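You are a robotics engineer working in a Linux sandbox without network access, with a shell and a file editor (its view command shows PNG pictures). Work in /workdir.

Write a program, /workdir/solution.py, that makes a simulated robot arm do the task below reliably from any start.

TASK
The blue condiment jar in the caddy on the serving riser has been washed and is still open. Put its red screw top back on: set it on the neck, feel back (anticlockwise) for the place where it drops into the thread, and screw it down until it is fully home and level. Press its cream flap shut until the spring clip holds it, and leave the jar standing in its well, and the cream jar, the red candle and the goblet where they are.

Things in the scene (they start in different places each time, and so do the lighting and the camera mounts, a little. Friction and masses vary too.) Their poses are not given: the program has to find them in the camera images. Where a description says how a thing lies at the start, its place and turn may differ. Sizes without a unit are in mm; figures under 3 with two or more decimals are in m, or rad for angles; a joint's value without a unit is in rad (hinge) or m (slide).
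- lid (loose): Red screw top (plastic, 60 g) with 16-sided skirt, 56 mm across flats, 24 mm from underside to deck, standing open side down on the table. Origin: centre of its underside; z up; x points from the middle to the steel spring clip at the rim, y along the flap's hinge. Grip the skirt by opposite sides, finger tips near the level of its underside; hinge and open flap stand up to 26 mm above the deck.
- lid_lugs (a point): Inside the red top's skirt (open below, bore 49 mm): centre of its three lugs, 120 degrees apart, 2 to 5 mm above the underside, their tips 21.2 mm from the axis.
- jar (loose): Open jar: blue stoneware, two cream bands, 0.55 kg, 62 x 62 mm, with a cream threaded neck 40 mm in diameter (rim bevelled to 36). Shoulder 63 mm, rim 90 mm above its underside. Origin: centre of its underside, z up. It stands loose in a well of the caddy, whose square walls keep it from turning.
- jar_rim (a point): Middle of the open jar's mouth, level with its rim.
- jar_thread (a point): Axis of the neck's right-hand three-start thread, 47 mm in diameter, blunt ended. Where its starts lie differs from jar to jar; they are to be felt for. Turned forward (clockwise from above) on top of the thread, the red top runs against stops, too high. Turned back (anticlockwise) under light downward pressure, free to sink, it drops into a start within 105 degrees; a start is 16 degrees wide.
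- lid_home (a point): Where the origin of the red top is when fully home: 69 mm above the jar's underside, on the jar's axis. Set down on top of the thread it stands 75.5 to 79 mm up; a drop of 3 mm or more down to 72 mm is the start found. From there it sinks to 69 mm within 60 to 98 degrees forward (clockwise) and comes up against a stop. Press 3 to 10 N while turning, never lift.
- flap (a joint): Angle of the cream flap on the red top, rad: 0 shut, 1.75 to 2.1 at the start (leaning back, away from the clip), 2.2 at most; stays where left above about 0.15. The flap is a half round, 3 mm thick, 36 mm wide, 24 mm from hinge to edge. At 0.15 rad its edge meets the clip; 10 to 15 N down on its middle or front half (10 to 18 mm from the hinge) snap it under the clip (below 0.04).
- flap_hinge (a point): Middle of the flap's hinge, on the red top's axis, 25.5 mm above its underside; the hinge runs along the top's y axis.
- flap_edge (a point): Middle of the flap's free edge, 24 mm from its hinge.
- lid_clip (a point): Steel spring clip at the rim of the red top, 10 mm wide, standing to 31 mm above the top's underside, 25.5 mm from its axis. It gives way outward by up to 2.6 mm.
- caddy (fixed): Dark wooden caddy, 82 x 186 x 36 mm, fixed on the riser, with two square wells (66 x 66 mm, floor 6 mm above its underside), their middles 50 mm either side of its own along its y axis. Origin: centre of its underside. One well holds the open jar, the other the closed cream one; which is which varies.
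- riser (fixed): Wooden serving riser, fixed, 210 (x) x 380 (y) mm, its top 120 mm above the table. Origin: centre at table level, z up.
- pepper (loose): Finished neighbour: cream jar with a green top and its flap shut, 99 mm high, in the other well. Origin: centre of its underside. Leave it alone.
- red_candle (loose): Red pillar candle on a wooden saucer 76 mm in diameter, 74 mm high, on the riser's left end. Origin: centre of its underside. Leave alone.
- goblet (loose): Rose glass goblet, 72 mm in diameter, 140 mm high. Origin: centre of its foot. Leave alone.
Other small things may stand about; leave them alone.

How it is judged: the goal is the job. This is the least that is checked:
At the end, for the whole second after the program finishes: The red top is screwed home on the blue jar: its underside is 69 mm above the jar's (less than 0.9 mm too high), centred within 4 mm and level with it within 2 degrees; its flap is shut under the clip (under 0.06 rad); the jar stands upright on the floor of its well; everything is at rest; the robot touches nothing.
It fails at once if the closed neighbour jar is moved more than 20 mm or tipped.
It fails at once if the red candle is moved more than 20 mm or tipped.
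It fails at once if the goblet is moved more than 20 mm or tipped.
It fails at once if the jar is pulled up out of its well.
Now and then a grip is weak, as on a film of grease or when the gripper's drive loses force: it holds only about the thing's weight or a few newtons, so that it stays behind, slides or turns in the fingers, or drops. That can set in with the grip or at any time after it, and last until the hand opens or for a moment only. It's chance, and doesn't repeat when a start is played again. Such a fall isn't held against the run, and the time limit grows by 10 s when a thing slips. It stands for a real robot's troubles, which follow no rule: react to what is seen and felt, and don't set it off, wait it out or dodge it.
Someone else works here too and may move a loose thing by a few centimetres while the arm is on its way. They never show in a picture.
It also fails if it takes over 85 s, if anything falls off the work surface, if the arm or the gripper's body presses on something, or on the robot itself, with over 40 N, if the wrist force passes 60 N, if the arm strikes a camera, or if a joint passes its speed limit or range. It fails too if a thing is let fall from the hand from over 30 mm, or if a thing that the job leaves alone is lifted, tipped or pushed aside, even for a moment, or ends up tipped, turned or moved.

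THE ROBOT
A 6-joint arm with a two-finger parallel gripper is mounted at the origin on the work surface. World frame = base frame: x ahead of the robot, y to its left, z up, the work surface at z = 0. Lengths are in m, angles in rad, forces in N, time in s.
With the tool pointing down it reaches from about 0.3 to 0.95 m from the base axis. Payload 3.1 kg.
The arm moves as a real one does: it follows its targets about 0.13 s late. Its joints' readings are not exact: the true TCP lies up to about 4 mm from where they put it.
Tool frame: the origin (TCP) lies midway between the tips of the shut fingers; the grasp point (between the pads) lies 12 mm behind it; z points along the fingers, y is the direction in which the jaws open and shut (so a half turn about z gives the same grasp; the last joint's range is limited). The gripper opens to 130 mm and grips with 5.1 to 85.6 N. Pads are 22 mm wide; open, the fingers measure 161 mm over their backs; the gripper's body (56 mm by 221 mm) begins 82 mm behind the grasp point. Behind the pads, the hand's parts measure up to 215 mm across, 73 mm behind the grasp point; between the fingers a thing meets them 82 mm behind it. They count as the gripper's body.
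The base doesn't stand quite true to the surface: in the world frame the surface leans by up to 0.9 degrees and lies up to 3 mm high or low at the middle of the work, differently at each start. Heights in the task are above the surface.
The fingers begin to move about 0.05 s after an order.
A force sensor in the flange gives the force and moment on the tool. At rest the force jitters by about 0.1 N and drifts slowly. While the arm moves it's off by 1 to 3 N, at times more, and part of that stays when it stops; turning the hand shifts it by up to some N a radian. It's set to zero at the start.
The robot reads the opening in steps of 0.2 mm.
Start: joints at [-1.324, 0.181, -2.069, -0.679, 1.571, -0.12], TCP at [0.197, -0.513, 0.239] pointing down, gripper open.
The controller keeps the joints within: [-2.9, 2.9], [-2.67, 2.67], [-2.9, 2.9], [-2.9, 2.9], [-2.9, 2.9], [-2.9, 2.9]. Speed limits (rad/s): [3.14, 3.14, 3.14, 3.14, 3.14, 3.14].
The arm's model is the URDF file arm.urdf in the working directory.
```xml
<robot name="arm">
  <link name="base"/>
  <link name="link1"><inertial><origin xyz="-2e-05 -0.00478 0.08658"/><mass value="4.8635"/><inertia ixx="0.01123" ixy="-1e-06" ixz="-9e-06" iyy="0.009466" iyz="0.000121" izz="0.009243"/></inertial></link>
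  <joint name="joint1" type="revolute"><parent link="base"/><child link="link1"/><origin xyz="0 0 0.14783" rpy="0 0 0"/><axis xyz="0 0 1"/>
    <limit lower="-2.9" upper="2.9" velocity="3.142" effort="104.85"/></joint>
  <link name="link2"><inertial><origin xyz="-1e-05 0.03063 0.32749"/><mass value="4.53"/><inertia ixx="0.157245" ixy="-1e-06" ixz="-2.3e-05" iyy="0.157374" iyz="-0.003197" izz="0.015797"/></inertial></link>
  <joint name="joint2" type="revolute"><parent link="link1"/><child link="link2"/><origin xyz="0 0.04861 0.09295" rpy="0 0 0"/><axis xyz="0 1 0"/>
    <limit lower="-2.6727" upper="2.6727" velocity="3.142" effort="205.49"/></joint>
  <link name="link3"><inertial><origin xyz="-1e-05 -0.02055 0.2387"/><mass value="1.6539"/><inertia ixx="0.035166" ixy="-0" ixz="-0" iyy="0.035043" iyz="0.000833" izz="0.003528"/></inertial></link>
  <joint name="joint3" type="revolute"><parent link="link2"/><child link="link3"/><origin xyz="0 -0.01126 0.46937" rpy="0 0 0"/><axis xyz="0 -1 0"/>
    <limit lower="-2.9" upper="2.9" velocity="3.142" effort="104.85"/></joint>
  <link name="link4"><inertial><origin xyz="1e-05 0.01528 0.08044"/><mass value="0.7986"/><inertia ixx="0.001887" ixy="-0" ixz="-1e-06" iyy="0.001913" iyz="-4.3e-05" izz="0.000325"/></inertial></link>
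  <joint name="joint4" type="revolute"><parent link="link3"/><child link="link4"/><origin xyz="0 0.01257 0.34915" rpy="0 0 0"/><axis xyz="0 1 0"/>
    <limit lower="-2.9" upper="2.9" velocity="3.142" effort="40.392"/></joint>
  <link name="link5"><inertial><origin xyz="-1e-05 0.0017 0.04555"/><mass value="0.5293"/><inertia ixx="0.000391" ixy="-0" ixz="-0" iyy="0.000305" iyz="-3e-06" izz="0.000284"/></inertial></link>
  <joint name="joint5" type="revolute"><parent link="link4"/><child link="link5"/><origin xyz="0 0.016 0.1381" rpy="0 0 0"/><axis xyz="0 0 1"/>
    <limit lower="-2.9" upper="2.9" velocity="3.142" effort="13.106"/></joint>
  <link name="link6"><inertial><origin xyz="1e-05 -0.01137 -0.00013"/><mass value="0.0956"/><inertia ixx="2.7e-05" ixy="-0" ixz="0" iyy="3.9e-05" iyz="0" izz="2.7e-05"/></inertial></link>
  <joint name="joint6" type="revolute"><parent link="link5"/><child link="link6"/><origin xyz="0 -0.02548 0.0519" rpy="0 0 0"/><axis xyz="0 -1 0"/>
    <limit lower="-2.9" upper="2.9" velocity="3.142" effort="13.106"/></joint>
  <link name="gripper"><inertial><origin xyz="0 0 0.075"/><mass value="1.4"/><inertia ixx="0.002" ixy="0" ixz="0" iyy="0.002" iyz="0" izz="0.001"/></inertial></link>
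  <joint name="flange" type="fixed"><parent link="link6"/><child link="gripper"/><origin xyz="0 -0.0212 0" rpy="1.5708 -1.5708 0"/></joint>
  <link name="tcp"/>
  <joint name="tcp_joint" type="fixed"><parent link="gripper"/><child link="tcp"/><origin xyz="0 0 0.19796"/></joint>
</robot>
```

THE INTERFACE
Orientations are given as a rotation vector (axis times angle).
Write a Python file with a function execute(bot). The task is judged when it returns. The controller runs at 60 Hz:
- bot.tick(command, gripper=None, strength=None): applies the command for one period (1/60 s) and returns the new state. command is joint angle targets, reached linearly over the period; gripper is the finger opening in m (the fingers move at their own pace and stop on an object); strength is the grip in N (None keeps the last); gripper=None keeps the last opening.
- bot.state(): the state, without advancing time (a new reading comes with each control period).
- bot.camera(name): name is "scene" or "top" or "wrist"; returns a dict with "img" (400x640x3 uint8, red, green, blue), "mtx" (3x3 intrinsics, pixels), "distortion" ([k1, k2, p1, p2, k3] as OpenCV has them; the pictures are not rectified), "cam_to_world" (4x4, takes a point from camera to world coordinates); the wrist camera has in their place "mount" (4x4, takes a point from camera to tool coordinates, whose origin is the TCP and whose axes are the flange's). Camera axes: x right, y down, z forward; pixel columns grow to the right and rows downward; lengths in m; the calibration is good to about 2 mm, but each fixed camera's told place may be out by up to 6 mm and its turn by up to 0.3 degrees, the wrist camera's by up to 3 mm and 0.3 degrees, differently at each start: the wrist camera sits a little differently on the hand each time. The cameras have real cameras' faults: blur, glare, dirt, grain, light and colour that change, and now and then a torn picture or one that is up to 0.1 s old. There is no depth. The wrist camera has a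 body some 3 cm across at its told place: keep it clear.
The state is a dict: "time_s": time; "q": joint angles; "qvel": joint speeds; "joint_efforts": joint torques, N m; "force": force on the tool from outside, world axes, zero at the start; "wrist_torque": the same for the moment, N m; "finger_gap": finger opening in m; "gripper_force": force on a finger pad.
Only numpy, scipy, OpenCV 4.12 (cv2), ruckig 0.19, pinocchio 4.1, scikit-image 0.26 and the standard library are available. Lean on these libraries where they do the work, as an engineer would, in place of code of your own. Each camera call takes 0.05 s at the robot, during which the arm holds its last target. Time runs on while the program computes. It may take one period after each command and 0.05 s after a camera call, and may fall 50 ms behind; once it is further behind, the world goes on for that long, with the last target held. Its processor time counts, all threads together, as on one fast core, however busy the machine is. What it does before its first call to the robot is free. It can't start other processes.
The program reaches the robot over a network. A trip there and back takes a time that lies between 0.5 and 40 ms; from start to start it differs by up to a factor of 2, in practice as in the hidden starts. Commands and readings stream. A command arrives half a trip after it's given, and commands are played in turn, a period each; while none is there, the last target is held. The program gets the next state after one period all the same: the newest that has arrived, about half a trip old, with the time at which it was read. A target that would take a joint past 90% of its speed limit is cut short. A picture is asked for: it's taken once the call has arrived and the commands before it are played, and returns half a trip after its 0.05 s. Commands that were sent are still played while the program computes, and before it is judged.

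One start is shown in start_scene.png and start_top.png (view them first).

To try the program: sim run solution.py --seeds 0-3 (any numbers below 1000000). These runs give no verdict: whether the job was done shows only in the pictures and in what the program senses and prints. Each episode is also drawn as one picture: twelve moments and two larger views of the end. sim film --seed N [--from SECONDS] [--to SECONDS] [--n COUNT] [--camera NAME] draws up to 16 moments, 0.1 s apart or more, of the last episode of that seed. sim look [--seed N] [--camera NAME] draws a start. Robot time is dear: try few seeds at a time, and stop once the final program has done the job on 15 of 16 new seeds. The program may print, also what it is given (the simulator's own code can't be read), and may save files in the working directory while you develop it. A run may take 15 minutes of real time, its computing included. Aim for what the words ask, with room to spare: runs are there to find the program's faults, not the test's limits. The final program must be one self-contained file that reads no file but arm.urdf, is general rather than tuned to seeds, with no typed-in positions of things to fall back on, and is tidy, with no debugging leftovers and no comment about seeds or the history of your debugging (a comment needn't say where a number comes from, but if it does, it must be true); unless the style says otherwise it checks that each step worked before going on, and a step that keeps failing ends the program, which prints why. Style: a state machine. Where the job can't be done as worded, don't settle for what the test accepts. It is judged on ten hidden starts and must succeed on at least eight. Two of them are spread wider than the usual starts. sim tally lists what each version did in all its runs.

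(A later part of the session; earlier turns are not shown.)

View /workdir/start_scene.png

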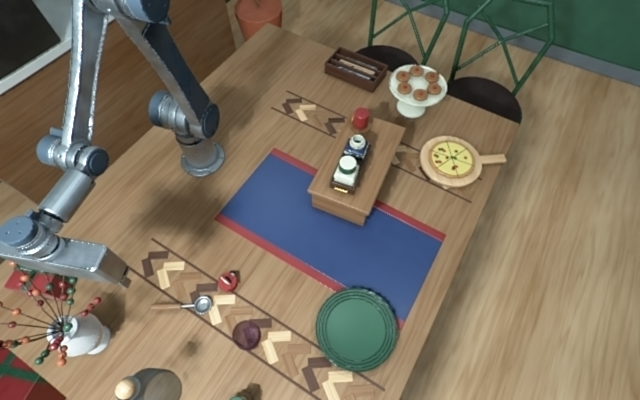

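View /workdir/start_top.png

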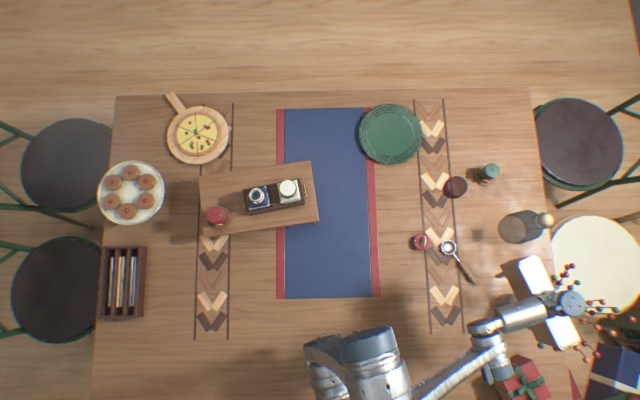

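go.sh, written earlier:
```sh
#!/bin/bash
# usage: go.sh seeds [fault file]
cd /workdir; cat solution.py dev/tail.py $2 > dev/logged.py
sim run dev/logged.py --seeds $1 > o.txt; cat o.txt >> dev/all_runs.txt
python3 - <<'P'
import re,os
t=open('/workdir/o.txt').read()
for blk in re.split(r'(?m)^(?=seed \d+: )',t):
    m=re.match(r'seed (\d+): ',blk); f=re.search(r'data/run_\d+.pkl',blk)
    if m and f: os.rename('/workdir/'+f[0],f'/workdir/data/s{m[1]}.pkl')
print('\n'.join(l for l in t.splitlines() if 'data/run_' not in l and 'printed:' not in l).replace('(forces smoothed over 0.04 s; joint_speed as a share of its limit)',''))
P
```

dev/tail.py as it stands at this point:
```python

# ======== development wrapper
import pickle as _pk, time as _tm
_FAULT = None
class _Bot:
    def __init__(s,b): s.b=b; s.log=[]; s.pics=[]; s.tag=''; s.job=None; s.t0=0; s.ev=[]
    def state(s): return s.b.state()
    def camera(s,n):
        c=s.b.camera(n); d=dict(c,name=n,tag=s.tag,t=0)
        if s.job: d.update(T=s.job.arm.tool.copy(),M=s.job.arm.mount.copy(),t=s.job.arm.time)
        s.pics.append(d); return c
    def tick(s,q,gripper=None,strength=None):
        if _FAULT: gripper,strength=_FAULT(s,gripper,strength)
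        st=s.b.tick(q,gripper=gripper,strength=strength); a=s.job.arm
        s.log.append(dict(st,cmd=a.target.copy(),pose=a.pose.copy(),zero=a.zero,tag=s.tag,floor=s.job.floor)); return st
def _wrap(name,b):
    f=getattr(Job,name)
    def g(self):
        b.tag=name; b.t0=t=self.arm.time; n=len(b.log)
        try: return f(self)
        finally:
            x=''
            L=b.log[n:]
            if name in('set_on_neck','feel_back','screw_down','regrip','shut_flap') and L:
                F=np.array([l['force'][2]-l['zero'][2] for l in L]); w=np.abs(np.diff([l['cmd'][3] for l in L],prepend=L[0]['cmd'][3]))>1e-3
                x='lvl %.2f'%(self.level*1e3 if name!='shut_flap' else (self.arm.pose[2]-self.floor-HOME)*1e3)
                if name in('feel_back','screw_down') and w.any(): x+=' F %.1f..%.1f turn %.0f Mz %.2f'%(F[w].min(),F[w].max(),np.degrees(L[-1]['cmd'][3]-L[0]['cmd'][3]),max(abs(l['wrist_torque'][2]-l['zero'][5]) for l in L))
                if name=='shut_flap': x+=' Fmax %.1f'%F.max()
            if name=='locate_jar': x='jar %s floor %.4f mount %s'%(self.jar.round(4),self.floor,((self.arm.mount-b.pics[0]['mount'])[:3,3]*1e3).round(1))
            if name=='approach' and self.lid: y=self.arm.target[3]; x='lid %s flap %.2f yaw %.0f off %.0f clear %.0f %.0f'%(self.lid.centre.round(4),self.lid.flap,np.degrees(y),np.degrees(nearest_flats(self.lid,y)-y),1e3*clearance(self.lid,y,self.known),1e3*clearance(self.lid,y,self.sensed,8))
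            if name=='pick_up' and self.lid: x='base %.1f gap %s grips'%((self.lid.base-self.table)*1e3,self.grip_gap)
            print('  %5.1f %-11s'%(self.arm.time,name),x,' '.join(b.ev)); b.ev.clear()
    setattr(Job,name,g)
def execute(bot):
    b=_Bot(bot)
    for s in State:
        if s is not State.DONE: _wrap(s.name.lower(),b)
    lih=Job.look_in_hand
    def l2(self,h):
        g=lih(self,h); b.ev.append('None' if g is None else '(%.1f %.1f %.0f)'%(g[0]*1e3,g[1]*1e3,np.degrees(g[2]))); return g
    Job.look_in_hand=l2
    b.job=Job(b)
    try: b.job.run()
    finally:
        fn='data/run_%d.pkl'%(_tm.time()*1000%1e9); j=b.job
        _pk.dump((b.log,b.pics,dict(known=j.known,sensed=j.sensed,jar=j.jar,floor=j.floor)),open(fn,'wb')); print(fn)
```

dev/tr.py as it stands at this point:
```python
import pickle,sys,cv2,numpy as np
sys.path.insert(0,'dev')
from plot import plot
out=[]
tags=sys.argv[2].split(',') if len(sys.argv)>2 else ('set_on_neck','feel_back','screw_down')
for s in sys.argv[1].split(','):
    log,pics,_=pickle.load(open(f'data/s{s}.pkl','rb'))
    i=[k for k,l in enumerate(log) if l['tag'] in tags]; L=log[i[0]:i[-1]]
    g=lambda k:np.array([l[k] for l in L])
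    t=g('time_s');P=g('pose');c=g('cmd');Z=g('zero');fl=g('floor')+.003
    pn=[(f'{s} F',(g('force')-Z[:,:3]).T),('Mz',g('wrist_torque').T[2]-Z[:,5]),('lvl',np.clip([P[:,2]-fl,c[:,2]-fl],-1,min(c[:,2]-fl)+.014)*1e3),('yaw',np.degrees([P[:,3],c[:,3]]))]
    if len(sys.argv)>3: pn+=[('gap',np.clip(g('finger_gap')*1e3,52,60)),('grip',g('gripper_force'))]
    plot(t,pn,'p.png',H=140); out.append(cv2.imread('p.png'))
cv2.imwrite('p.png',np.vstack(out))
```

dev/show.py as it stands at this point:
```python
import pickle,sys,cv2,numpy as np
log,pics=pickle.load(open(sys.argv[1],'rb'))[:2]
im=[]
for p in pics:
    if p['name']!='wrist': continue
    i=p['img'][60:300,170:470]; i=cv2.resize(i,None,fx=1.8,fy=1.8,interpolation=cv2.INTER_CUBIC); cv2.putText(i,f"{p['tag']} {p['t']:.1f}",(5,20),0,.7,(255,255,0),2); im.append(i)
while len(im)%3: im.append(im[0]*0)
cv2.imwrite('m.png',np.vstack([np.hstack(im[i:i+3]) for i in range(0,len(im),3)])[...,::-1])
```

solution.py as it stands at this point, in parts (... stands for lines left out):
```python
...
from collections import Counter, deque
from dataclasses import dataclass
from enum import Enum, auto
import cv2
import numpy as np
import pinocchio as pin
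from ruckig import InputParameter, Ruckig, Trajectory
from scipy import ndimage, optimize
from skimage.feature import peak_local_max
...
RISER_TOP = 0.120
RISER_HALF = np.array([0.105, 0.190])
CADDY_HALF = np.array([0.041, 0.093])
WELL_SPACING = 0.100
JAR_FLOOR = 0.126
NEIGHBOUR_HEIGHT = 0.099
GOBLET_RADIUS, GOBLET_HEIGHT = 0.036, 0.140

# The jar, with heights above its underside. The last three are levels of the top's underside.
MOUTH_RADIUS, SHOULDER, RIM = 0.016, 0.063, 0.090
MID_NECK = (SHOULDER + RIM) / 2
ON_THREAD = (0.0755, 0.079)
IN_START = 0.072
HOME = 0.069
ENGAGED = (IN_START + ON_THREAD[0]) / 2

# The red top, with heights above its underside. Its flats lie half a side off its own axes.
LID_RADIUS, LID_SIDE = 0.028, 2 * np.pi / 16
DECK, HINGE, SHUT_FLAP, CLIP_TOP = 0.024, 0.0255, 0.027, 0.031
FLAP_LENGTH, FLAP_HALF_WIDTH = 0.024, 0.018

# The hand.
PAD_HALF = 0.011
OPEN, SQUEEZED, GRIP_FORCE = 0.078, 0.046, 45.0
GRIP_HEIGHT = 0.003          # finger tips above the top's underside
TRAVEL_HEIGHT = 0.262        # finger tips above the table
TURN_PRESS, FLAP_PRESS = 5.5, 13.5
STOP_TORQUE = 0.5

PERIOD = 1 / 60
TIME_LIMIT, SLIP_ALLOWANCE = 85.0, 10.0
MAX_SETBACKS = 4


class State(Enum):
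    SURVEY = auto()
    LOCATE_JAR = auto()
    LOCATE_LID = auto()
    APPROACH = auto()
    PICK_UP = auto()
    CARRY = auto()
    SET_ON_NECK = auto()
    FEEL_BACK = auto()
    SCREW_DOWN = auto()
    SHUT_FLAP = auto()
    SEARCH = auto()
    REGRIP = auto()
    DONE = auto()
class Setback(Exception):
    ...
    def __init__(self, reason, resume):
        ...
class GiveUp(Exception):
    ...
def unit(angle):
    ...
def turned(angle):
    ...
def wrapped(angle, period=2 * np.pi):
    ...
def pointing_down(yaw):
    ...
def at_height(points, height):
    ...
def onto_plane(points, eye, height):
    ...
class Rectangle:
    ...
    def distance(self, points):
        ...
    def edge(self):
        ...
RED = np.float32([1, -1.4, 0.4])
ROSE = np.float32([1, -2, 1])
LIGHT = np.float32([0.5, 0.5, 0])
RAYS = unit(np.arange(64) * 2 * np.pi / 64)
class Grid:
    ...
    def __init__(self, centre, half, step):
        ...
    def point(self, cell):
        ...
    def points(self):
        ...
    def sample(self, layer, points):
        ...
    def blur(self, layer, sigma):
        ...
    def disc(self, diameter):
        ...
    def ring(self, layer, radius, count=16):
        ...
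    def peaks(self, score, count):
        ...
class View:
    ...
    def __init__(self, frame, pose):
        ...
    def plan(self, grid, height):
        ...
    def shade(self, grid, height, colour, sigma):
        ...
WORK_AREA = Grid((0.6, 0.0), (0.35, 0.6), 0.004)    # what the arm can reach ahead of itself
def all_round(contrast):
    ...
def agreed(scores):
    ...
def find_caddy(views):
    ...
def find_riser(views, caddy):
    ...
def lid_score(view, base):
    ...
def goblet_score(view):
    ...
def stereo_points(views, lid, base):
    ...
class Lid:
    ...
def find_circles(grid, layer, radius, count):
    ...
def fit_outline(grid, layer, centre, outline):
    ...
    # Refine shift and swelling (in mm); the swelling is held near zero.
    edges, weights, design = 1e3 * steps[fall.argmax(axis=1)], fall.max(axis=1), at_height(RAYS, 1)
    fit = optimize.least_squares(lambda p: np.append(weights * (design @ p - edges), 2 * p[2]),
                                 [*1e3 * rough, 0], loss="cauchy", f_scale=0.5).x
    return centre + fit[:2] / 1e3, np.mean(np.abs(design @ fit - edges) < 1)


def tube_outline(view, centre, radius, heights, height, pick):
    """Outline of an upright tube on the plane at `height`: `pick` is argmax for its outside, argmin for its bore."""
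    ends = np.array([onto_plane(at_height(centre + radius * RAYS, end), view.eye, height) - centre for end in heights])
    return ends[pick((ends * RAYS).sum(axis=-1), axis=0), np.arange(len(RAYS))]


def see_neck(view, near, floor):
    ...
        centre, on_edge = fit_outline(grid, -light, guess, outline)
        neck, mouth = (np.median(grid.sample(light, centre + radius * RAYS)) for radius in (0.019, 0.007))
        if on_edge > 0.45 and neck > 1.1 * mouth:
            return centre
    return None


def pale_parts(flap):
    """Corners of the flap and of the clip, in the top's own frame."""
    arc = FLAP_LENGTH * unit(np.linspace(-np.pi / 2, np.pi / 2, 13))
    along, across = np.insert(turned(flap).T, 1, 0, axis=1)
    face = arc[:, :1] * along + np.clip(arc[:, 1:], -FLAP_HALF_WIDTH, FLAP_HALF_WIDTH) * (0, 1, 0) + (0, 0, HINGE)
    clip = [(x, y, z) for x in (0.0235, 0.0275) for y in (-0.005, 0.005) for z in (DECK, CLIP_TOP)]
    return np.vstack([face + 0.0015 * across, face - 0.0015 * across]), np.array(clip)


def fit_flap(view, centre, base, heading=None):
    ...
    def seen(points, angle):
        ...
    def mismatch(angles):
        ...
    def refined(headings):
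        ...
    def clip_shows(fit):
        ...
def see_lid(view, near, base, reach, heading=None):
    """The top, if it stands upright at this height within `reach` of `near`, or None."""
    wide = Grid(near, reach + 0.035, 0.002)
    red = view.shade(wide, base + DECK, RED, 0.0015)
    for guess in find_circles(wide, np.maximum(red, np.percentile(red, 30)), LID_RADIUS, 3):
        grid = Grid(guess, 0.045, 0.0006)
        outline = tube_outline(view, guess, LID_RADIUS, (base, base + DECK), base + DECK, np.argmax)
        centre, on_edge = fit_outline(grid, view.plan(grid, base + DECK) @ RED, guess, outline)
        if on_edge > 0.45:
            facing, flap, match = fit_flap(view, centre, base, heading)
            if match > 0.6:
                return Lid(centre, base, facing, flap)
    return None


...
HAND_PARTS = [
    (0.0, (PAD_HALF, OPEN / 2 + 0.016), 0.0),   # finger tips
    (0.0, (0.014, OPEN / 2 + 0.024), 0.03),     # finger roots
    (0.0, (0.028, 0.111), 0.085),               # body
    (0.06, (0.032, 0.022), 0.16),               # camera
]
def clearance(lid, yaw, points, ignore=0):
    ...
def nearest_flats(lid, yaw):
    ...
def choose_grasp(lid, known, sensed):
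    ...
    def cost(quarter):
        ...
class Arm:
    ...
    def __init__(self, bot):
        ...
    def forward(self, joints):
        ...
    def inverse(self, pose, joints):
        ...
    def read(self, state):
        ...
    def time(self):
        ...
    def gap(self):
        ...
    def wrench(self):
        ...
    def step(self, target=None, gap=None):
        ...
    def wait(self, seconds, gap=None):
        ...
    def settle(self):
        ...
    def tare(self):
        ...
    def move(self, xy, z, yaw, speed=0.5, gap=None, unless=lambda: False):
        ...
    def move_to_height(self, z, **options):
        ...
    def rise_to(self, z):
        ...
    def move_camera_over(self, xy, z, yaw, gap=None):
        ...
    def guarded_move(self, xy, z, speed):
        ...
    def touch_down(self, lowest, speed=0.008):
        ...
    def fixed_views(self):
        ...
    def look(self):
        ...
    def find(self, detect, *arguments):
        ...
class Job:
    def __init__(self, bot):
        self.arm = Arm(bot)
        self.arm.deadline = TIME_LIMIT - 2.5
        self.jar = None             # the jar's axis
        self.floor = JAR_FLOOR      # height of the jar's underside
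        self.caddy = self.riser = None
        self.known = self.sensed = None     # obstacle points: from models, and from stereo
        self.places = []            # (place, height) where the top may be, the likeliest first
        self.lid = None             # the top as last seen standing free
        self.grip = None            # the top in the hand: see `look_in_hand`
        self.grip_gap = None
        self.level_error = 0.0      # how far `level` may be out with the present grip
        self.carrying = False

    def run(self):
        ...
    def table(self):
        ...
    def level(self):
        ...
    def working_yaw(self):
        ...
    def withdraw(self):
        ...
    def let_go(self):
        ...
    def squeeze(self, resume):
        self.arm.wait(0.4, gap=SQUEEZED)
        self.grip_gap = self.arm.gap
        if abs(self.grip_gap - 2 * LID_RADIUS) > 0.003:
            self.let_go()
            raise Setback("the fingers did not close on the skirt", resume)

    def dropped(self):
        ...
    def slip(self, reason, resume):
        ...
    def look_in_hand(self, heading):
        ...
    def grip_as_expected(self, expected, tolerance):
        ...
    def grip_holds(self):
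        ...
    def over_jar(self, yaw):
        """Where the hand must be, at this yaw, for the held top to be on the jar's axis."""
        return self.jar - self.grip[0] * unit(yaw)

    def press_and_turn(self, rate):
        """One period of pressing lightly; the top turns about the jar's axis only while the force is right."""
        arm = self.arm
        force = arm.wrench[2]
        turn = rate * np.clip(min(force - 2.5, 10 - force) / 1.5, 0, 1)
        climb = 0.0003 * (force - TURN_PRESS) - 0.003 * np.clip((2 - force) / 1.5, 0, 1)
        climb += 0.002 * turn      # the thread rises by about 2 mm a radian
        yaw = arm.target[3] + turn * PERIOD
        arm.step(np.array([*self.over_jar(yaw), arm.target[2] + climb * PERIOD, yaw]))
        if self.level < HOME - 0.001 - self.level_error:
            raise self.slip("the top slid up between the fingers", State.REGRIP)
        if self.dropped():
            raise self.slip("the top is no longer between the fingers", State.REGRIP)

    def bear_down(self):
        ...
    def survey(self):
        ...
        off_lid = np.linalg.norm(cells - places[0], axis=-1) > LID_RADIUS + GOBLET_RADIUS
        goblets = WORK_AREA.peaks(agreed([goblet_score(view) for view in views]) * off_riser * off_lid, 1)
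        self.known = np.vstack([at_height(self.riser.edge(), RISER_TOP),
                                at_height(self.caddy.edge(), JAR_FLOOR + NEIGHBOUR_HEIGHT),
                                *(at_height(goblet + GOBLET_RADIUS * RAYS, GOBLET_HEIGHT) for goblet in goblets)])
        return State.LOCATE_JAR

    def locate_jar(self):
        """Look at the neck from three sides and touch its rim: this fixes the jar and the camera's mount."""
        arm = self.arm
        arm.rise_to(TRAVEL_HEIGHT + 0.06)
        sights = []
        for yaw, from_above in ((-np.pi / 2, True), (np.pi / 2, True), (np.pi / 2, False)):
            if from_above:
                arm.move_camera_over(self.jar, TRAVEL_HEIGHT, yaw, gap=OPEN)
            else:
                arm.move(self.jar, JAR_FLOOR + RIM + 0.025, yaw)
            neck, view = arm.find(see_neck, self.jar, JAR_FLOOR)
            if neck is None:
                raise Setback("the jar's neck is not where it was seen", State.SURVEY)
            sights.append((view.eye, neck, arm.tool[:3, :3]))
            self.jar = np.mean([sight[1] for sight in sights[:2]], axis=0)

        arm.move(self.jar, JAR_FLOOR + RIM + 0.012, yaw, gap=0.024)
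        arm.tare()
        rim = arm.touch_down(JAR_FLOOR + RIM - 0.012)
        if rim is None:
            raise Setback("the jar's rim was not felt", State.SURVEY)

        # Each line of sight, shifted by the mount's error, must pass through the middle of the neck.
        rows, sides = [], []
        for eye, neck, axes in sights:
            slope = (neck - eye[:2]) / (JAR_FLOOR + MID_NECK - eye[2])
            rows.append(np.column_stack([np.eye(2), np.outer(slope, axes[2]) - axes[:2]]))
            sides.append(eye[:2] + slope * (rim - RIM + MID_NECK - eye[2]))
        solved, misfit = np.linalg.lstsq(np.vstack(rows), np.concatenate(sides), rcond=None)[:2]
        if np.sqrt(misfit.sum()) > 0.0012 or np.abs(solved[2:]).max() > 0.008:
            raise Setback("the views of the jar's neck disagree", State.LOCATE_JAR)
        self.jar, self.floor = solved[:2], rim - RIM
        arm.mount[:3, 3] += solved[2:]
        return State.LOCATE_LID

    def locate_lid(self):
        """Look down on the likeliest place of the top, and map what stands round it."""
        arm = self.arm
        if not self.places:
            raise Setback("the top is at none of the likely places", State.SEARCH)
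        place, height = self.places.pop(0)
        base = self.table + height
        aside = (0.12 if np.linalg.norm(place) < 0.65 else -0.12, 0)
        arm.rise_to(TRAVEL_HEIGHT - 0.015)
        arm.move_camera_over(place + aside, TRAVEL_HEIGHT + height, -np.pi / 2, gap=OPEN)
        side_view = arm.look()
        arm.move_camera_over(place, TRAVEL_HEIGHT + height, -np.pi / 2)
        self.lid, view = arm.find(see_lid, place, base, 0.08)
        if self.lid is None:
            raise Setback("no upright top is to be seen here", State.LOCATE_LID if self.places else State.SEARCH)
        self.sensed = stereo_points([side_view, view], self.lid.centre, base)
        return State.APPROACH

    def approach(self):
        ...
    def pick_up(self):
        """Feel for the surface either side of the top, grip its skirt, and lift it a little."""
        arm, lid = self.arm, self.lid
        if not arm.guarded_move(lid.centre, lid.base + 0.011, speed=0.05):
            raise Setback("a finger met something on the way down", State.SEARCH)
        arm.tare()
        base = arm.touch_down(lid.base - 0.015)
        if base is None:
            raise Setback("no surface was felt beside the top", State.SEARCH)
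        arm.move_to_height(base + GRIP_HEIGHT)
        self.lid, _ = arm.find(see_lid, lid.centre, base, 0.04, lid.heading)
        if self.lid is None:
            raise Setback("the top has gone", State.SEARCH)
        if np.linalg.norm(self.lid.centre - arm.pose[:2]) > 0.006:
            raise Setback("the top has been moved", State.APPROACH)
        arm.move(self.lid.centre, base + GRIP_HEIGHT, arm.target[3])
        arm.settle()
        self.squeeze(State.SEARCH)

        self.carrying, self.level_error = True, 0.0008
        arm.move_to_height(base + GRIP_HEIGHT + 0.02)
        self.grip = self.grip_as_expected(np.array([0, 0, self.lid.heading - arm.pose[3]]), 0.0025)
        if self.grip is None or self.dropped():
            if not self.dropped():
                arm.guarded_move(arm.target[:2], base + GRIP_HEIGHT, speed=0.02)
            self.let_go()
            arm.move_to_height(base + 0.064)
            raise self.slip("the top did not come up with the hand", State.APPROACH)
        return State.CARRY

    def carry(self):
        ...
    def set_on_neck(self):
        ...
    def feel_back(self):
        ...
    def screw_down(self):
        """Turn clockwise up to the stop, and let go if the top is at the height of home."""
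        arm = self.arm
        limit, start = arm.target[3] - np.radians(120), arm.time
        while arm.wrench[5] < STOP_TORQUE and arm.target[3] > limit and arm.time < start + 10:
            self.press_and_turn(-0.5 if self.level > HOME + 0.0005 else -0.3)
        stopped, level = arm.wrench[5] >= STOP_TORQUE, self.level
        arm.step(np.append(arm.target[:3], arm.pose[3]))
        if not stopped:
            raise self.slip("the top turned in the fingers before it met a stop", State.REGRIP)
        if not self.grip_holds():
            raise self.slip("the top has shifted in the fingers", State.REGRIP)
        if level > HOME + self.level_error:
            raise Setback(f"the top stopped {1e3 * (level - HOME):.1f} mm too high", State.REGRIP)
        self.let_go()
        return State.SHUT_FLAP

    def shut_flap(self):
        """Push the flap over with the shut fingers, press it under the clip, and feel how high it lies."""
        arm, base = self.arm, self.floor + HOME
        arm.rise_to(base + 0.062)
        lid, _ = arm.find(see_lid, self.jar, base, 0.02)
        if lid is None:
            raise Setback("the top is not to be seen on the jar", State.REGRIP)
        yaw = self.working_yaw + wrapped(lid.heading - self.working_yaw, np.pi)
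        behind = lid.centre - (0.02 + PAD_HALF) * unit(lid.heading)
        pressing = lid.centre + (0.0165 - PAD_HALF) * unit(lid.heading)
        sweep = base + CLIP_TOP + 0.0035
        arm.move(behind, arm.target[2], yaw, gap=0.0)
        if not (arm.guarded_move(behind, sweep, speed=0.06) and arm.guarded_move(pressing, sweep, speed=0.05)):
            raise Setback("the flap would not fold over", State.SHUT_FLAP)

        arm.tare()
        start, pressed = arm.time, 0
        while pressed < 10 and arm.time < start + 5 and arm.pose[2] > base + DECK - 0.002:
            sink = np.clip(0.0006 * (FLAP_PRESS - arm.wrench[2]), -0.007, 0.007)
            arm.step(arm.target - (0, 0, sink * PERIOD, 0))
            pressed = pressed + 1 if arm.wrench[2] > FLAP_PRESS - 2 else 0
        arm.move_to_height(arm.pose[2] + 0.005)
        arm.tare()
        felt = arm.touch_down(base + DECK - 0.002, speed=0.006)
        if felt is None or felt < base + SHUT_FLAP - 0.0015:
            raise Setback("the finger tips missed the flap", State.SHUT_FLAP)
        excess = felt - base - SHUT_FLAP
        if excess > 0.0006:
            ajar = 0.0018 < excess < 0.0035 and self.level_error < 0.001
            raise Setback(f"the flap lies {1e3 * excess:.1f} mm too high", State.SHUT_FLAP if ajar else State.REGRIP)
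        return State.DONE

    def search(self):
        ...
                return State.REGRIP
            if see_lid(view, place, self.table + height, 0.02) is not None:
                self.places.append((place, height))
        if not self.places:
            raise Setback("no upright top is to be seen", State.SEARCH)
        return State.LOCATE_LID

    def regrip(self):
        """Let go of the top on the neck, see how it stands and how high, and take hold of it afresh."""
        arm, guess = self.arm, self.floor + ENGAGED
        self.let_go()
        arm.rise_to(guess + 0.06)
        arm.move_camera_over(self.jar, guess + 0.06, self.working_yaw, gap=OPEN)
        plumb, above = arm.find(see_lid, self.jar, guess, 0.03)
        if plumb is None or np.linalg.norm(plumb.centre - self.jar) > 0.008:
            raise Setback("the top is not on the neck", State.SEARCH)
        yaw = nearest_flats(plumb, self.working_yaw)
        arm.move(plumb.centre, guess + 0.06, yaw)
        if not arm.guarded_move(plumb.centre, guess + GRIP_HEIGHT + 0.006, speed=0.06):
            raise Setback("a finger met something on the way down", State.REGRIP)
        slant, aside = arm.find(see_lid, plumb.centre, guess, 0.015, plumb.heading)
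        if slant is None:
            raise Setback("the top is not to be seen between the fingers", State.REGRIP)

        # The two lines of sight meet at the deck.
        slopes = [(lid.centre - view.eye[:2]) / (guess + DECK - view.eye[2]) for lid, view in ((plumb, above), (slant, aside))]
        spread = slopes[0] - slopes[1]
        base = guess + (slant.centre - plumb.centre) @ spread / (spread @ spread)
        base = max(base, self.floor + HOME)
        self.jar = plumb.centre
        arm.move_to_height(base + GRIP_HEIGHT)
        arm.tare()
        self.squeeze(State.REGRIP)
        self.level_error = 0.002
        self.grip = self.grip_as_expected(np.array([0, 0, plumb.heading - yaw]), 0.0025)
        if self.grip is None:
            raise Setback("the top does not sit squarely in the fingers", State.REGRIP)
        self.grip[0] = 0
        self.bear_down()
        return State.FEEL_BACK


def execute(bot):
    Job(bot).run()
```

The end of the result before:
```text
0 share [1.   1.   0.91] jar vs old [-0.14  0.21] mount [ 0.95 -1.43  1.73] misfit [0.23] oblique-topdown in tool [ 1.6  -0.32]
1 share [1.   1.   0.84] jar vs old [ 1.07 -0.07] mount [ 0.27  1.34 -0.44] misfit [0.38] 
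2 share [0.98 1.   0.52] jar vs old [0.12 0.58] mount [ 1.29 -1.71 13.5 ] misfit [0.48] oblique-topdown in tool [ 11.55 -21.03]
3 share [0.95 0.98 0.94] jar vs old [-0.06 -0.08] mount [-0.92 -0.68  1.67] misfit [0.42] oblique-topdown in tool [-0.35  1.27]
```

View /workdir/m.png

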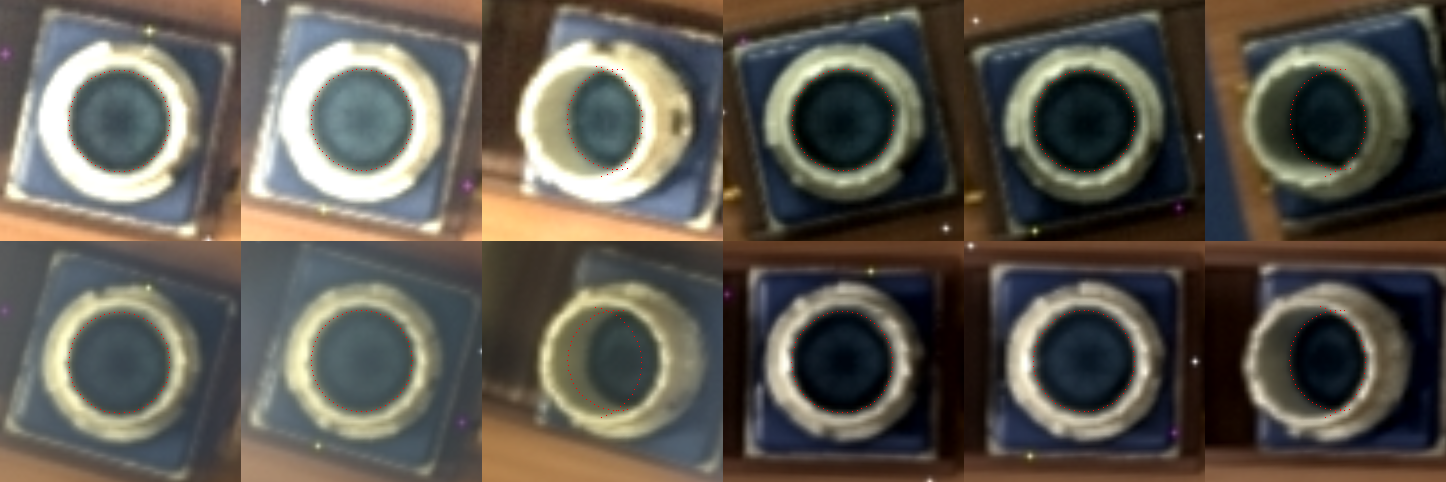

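```bash
cd /workdir; python3 - <<'E'
s=open('solution.py').read()
a=s.index("def tube_outline"); b=s.index("def pale_parts")
s=s[:a]+'''def see_neck(view, near):
    """Axis of the jar, from the dark that shows through its neck when seen from above, or None."""
    height = JAR_FLOOR + SHOULDER
    wide = Grid(near, 0.06, 0.0015)
    for guess in find_circles(wide, -view.shade(wide, height, LIGHT, 0.0015), MOUTH_RADIUS, 3):
        grid = Grid(guess, 0.03, 0.0005)
        light = np.sqrt(view.plan(grid, height) @ LIGHT)
        centre, on_edge = fit_outline(grid, -light, guess, MOUTH_RADIUS * RAYS)
        neck, mouth = (np.median(grid.sample(light, centre + radius * RAYS)) for radius in (0.02, 0.007))
        if on_edge > 0.6 and neck > 1.05 * mouth:
            return centre
    return None


'''+s[b:]
s=s.replace('''        outline = tube_outline(view, guess, LID_RADIUS, (base, base + DECK), base + DECK, np.argmax)
''','''        upper = LID_RADIUS * RAYS
        lower = onto_plane(at_height(guess + upper, base), view.eye, base + DECK) - guess
        outline = np.where(((lower - upper) * RAYS).sum(axis=1, keepdims=True) > 0, lower, upper)
''')
s=s.replace("MID_NECK = (SHOULDER + RIM) / 2\n","")
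a=s.index("    def locate_jar"); b=s.index("    def locate_lid")
s=s[:a]+'''    def locate_jar(self):
        """Look down the neck twice, the hand half a turn apart so that the mount's error cancels, and touch the rim."""
        arm = self.arm
        arm.rise_to(TRAVEL_HEIGHT + 0.06)
        necks = []
        for yaw in (-np.pi / 2, np.pi / 2):
            arm.move_camera_over(self.jar, TRAVEL_HEIGHT, yaw, gap=OPEN)
            self.jar, _ = arm.find(see_neck, self.jar)
            if self.jar is None:
                raise Setback("the jar's neck is not where it was seen", State.SURVEY)
            necks.append(self.jar)
        self.jar = np.mean(necks, axis=0)
        mount_error = (self.jar - necks[-1]) @ arm.tool[:2, :2]
        if np.linalg.norm(mount_error) > 0.007:
            raise Setback("the two views of the jar's neck disagree", State.SURVEY)
        arm.mount[:2, 3] += mount_error

        arm.move(self.jar, JAR_FLOOR + RIM + 0.025, 0, gap=0.024)
        arm.move_to_height(JAR_FLOOR + RIM + 0.012)
        arm.tare()
        rim = arm.touch_down(JAR_FLOOR + RIM - 0.012)
        if rim is None:
            raise Setback("the jar's rim was not felt", State.SURVEY)
        self.floor = rim - RIM
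        return State.LOCATE_LID

'''+s[b:]
a=s.index("    def regrip"); b=s.index("def execute")
s=s[:a]+'''    def regrip(self):
        """Let go of the top on the neck, see how it stands, feel how high, and take hold of it afresh."""
        arm = self.arm
        clear = self.floor + ON_THREAD[1] + 0.058
        self.let_go()
        arm.rise_to(clear)
        arm.move_camera_over(self.jar, clear, self.working_yaw, gap=OPEN)
        lid, _ = arm.find(see_lid, self.jar, self.floor + ENGAGED, 0.03)
        if lid is None or np.linalg.norm(lid.centre - self.jar) > 0.008:
            raise Setback("the top is not on the neck", State.SEARCH)

        # One finger touches the deck on the side that the flap leaves free; the other is beyond the skirt.
        free_side = lid.heading + (0 if lid.flap > np.pi / 2 else np.pi)
        probe = lid.centre + 0.03 * unit(free_side)
        arm.move(probe, clear, self.working_yaw + wrapped(free_side + np.pi / 2 - self.working_yaw, np.pi), gap=0.024)
        if not arm.guarded_move(probe, self.floor + ON_THREAD[1] + DECK + 0.006, speed=0.05):
            raise Setback("the top stands too high on the neck", State.REGRIP)
        arm.tare()
        deck = arm.touch_down(self.floor + HOME + DECK - 0.003)
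        if deck is None:
            raise Setback("the finger missed the top's deck", State.REGRIP)

        yaw = nearest_flats(lid, self.working_yaw)
        arm.rise_to(clear)
        arm.move(lid.centre, clear, yaw, gap=OPEN)
        if not arm.guarded_move(lid.centre, deck - DECK + GRIP_HEIGHT, speed=0.07):
            raise Setback("a finger met something on the way down", State.REGRIP)
        arm.tare()
        self.squeeze(State.REGRIP)
        self.jar = lid.centre
        self.grip = self.grip_as_expected(np.array([0, 0, lid.heading - yaw]), 0.003)
        if self.grip is None:
            raise Setback("the top does not sit squarely in the fingers", State.REGRIP)
        self.bear_down()
        return State.FEEL_BACK


'''+s[b:]
s=s.replace('''        self.level_error = 0.0      # how far `level` may be out with the present grip
''','''        self.eased = np.zeros(2)    # how far the hand has given way sideways on the jar
''')
s=s.replace("self.carrying, self.level_error = True, 0.0008","self.carrying = True")
s=s.replace("HOME - 0.001 - self.level_error","HOME - 2 * LEVEL_ERROR").replace("HOME + self.level_error","HOME + LEVEL_ERROR")
s=s.replace("STOP_TORQUE = 0.5\n","STOP_TORQUE = 0.45\nLEVEL_ERROR = 0.0013         # how far the held top's height may be misjudged\nSENSOR_LEVER = 0.2           # from the force sensor to the held top\n")
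s=s.replace("TURN_PRESS, FLAP_PRESS = 5.5, 13.5","TURN_PRESS, FLAP_PRESS = 5.0, 13.5")
s=s.replace("""            ajar = 0.0018 < excess < 0.0035 and self.level_error < 0.001
""","""            ajar = excess > LEVEL_ERROR + 0.0005
""")
s=s.replace('''        """Where the hand must be, at this yaw, for the held top to be on the jar's axis."""
        return self.jar - self.grip[0] * unit(yaw)
''','''        """Where the hand must be, at this yaw, for the held top to be on the jar's axis."""
        return self.jar + self.eased - self.grip[0] * unit(yaw)
''')
s=s.replace('''        force = arm.wrench[2]
        turn = rate * np.clip(min(force - 2.5, 10 - force) / 1.5, 0, 1)
        climb = 0.0003 * (force - TURN_PRESS) - 0.003 * np.clip((2 - force) / 1.5, 0, 1)
        climb += 0.002 * turn      # the thread rises by about 2 mm a radian
''','''        force, moment = arm.wrench[2], arm.wrench[3:5]
        turn = rate * np.clip(min(force - 2.5, 9.5 - force) / 1.5, 0, 1)
        climb = 0.0004 * (force - TURN_PRESS) - 0.003 * np.clip((2.5 - force) / 1.5, 0, 1)
        if self.level > HOME + 0.0005:
            climb += 0.002 * turn       # the thread rises by about 2 mm a radian
        # The sideways force is taken from the moments, whose zero shifts less as the hand turns.
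        sideways = np.array([-moment[1], moment[0]]) / SENSOR_LEVER
        self.eased = np.clip(self.eased + 0.0006 * (sideways - np.clip(sideways, -1, 1)) * PERIOD, -0.003, 0.003)
''')
s=s.replace('''        self.grip_gap = self.arm.gap
''','''        self.grip_gap, self.eased = self.arm.gap, np.zeros(2)
''')
s=s.replace('''        self.jar = lid.centre
        self.grip = self.grip_as_expected(np.array([0, 0, lid.heading - yaw]), 0.003)
        if self.grip is None:
            raise Setback("the top does not sit squarely in the fingers", State.REGRIP)
''','''        self.grip = self.grip_as_expected(np.array([0, 0, lid.heading - yaw]), 0.003)
        if self.grip is None:
            raise Setback("the top does not sit squarely in the fingers", State.REGRIP)
        self.jar = lid.centre + self.grip[0] * unit(yaw)
''')
open('solution.py','w').write(s)
t=open('dev/tail.py').read()
t=t.replace("""                if name=='shut_flap'""","""                if name in('feel_back','screw_down'): x+=' eased %s'%(self.eased*1e3).round(1)
                if name=='shut_flap'""").replace("(self.level*1e3 if name!='shut_flap'","((L[-19]['pose'][2]-self.floor-.003)*1e3 if name=='screw_down' and len(L)>19 else self.level*1e3 if name!='shut_flap'")
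open('dev/tail.py','w').write(t)
E
dev/go.sh 1,3,8,27 
```

```text
seed 1: ran (58.09 s, 0.18 s of it while the program computed)
  peaks : {'wrist_N': 13.63, 'joint_speed': 0.72}
        0.1 survey       
        9.5 locate_jar  jar [0.527  0.1536] floor 0.1241 mount [0.3 1.5 0. ] 
       12.6 locate_lid   
       15.2 approach    lid [ 0.4456 -0.1589] flap 1.75 yaw 7 off -8 clear 89 6 
       19.9 pick_up     base 2.5 gap 0.055650000000000005 grips (0.3 0.1 -22)
       22.3 carry        
       28.0 set_on_neck lvl 76.18 (2.9 0.1 -19) (2.9 0.2 -19)
    28.0 s, SET_ON_NECK: the top has shifted in the fingers; resuming at REGRIP
       37.6 regrip      lvl 75.75 (0.5 0.1 -12)
       43.3 feel_back   lvl 71.84 F 1.2..9.5 turn 76 Mz 0.17 eased [-0.6  1.4] (0.1 0.3 -11)
       48.2 screw_down  lvl 68.89 F 3.1..9.0 turn -92 Mz 0.54 eased [-1.4  0.6] (-0.2 -0.4 -12)
       55.8 shut_flap   lvl 26.92 Fmax 12.9 
    Done: the top is screwed home and its flap is shut.
seed 3: ran (47.18 s, 0.24 s of it while the program computed)
  peaks : {'wrist_N': 14.63, 'joint_speed': 0.73}; upsets: ['lid was moved 25 mm at 11.5 s']
        0.1 survey       
        9.6 locate_jar  jar [0.5098 0.0874] floor 0.1226 mount [-0.8 -0.8  0. ] 
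       13.0 locate_lid   
       15.3 approach    lid [ 0.5272 -0.3599] flap 1.98 yaw -52 off 0 clear 71 67 
       20.5 pick_up     base -0.4 gap 0.05586 grips (0.8 -0.3 -10)
       23.3 carry        
       26.2 set_on_neck lvl 78.66 (0.5 -0.3 -12)
       32.9 feel_back   lvl 72.55 F 2.1..9.7 turn 91 Mz 0.17 eased [ 0. -0.] (0.7 0.4 -11)
       37.2 screw_down  lvl 69.62 F 2.6..11.4 turn -92 Mz 0.70 eased [-0.2 -0. ] (0.5 -0.5 -11)
       44.9 shut_flap   lvl 27.07 Fmax 13.2 
    Done: the top is screwed home and its flap is shut.
seed 8: ran (48.3 s, 0.11 s of it while the program computed)
  peaks : {'wrist_N': 13.53, 'joint_speed': 0.73}; upsets: ['lid was moved 16 mm at 13.8 s']
        0.1 survey       
        9.4 locate_jar  jar [0.5317 0.1723] floor 0.1240 mount [ 0.2 -0.4  0. ] 
       12.4 locate_lid   
       14.6 approach    lid [ 0.4632 -0.1902] flap 1.96 yaw -50 off 0 clear 85 16 
    14.6 s, APPROACH: the top has been moved; resuming at APPROACH
       17.5 approach    lid [ 0.4614 -0.1906] flap 1.93 yaw -27 off -0 clear 61 21 
       22.4 pick_up     base 1.7 gap 0.05586 grips (0.2 0.2 -11)
       24.9 carry        
       28.4 set_on_neck lvl 75.50 (1.0 0.2 -13)
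       33.8 feel_back   lvl 71.54 F 2.3..7.4 turn 82 Mz 0.16 eased [-0.7 -0.6] (0.8 0.4 -13)
       38.5 screw_down  lvl 68.86 F 3.4..7.1 turn -90 Mz 0.62 eased [-0.9 -1.1] (0.8 0.0 -12)
       46.1 shut_flap   lvl 26.93 Fmax 12.8 
    Done: the top is screwed home and its flap is shut.
seed 27: ran (47.06 s, 0.27 s of it while the program computed)
  peaks : {'wrist_N': 14.17, 'joint_speed': 0.72}; upsets: ['lid was moved 32 mm at 4.5 s']
        0.1 survey       
        9.1 locate_jar  jar [0.4929 0.0183] floor 0.1270 mount [-1.4 -3.4  0. ] 
       12.4 locate_lid   
       14.4 approach    lid [ 0.519  -0.1036] flap 2.02 yaw -93 off 1 clear 7 -7 
       19.5 pick_up     base 0.0 gap 0.05586 grips (0.6 1.4 -57)
       21.8 carry        
       24.8 set_on_neck lvl 78.07 (0.7 0.7 -58)
       32.1 feel_back   lvl 71.89 F 2.0..9.8 turn 91 Mz 0.15 eased [0.6 1.2] (0.8 1.5 -58)
       36.9 screw_down  lvl 68.97 F 2.9..7.7 turn -92 Mz 0.61 eased [1.  1.3] (0.1 0.5 -58)
       44.8 shut_flap   lvl 26.88 Fmax 13.3 
    Done: the top is screwed home and its flap is shut.
seed 1 drawn, picture: /workdir/pics/film_40_1.png
seed 3 drawn, picture: /workdir/pics/film_40_3.png
seed 8 drawn, picture: /workdir/pics/film_40_8.png
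seed 27 drawn, picture: /workdir/pics/film_40_27.png
4 run
```

```bash
cd /workdir; cat > dev/obst.py <<'E'
import sys,pickle; sys.path.insert(0,'.')
from solution import *
ims=[]
for s in sys.argv[1].split(','):
    log,pics,inf=pickle.load(open(f'data/s{s}.pkl','rb'))
    P=[p for p in pics if p['tag']=='locate_lid']; V=[View(p,p['T']@p['M']) for p in (P[0],P[-1])]
    base=inf['floor']-.126; L=see_lid(V[1],V[1].eye[:2],base,.08); pts=stereo_points(V,L.centre,base)
    g=Grid(L.centre,.19,.001); im=((np.clip(V[1].plan(g,0)-12,0,255)/255)**.7*255).astype(np.uint8)
    px=lambda q:tuple(int(x) for x in((q[:2]-g.corner)/g.step)[::-1])
    for q in pts: cv2.circle(im,px(q),1,(0,255,0) if q[2]-base<.02 else (255,255,0) if q[2]-base<.075 else (255,0,255),-1)
    for q in inf['known']: cv2.circle(im,px(q),1,(0,255,255),-1)
    G=[l for l in log if l['tag']=='pick_up']
    if G:
        c=G[-1]['cmd']
        for o,h,u in HAND_PARTS: cv2.polylines(im,[np.array([px(q) for q in Rectangle(c[:2]+o*unit(c[3]),c[3],np.array(h)).edge()[:4]])],True,(255,255,255))
    y=choose_grasp(L,inf['known'],pts)
    cv2.line(im,px(L.centre-.11*unit(y+np.pi/2)),px(L.centre+.11*unit(y+np.pi/2)),(0,0,0))
    im=np.ascontiguousarray(im[::-1,::-1]); cv2.putText(im,s,(5,20),0,.7,(255,255,255),2); ims.append(im)
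while len(ims)%4: ims.append(ims[0]*0)
cv2.imwrite('m.png',np.vstack([np.hstack(ims[i:i+4]) for i in range(0,len(ims),4)])[...,::-1])
E
python3 dev/obst.py 0,1,2,3,8,27; cp m.png m2.png
cat > dev/show.py <<'E'
import pickle,sys,cv2,numpy as np
log,pics=pickle.load(open(f'data/s{sys.argv[1]}.pkl','rb'))[:2]
im=[]
for p in pics[1:]:
    if p['name']!='wrist' or (len(sys.argv)>2 and p['tag'] not in sys.argv[2]): continue
    i=p['img'][120:280,240:400]; i=cv2.resize((255*(i/255)**.75).astype(np.uint8),None,fx=2,fy=2,interpolation=cv2.INTER_CUBIC); cv2.putText(i,f"{p['tag']} {p['t']:.1f}",(5,20),0,.6,(255,255,0),2); im.append(i)
while len(im)%5: im.append(im[0]*0)
cv2.imwrite('m.png',np.vstack([np.hstack(im[i:i+5]) for i in range(0,len(im),5)])[...,::-1])
E
python3 dev/show.py 1; python3 dev/tr.py 1 pick_up,carry,set_on_neck,regrip g
```

View /workdir/m2.png

View /workdir/m.png

View /workdir/p.png

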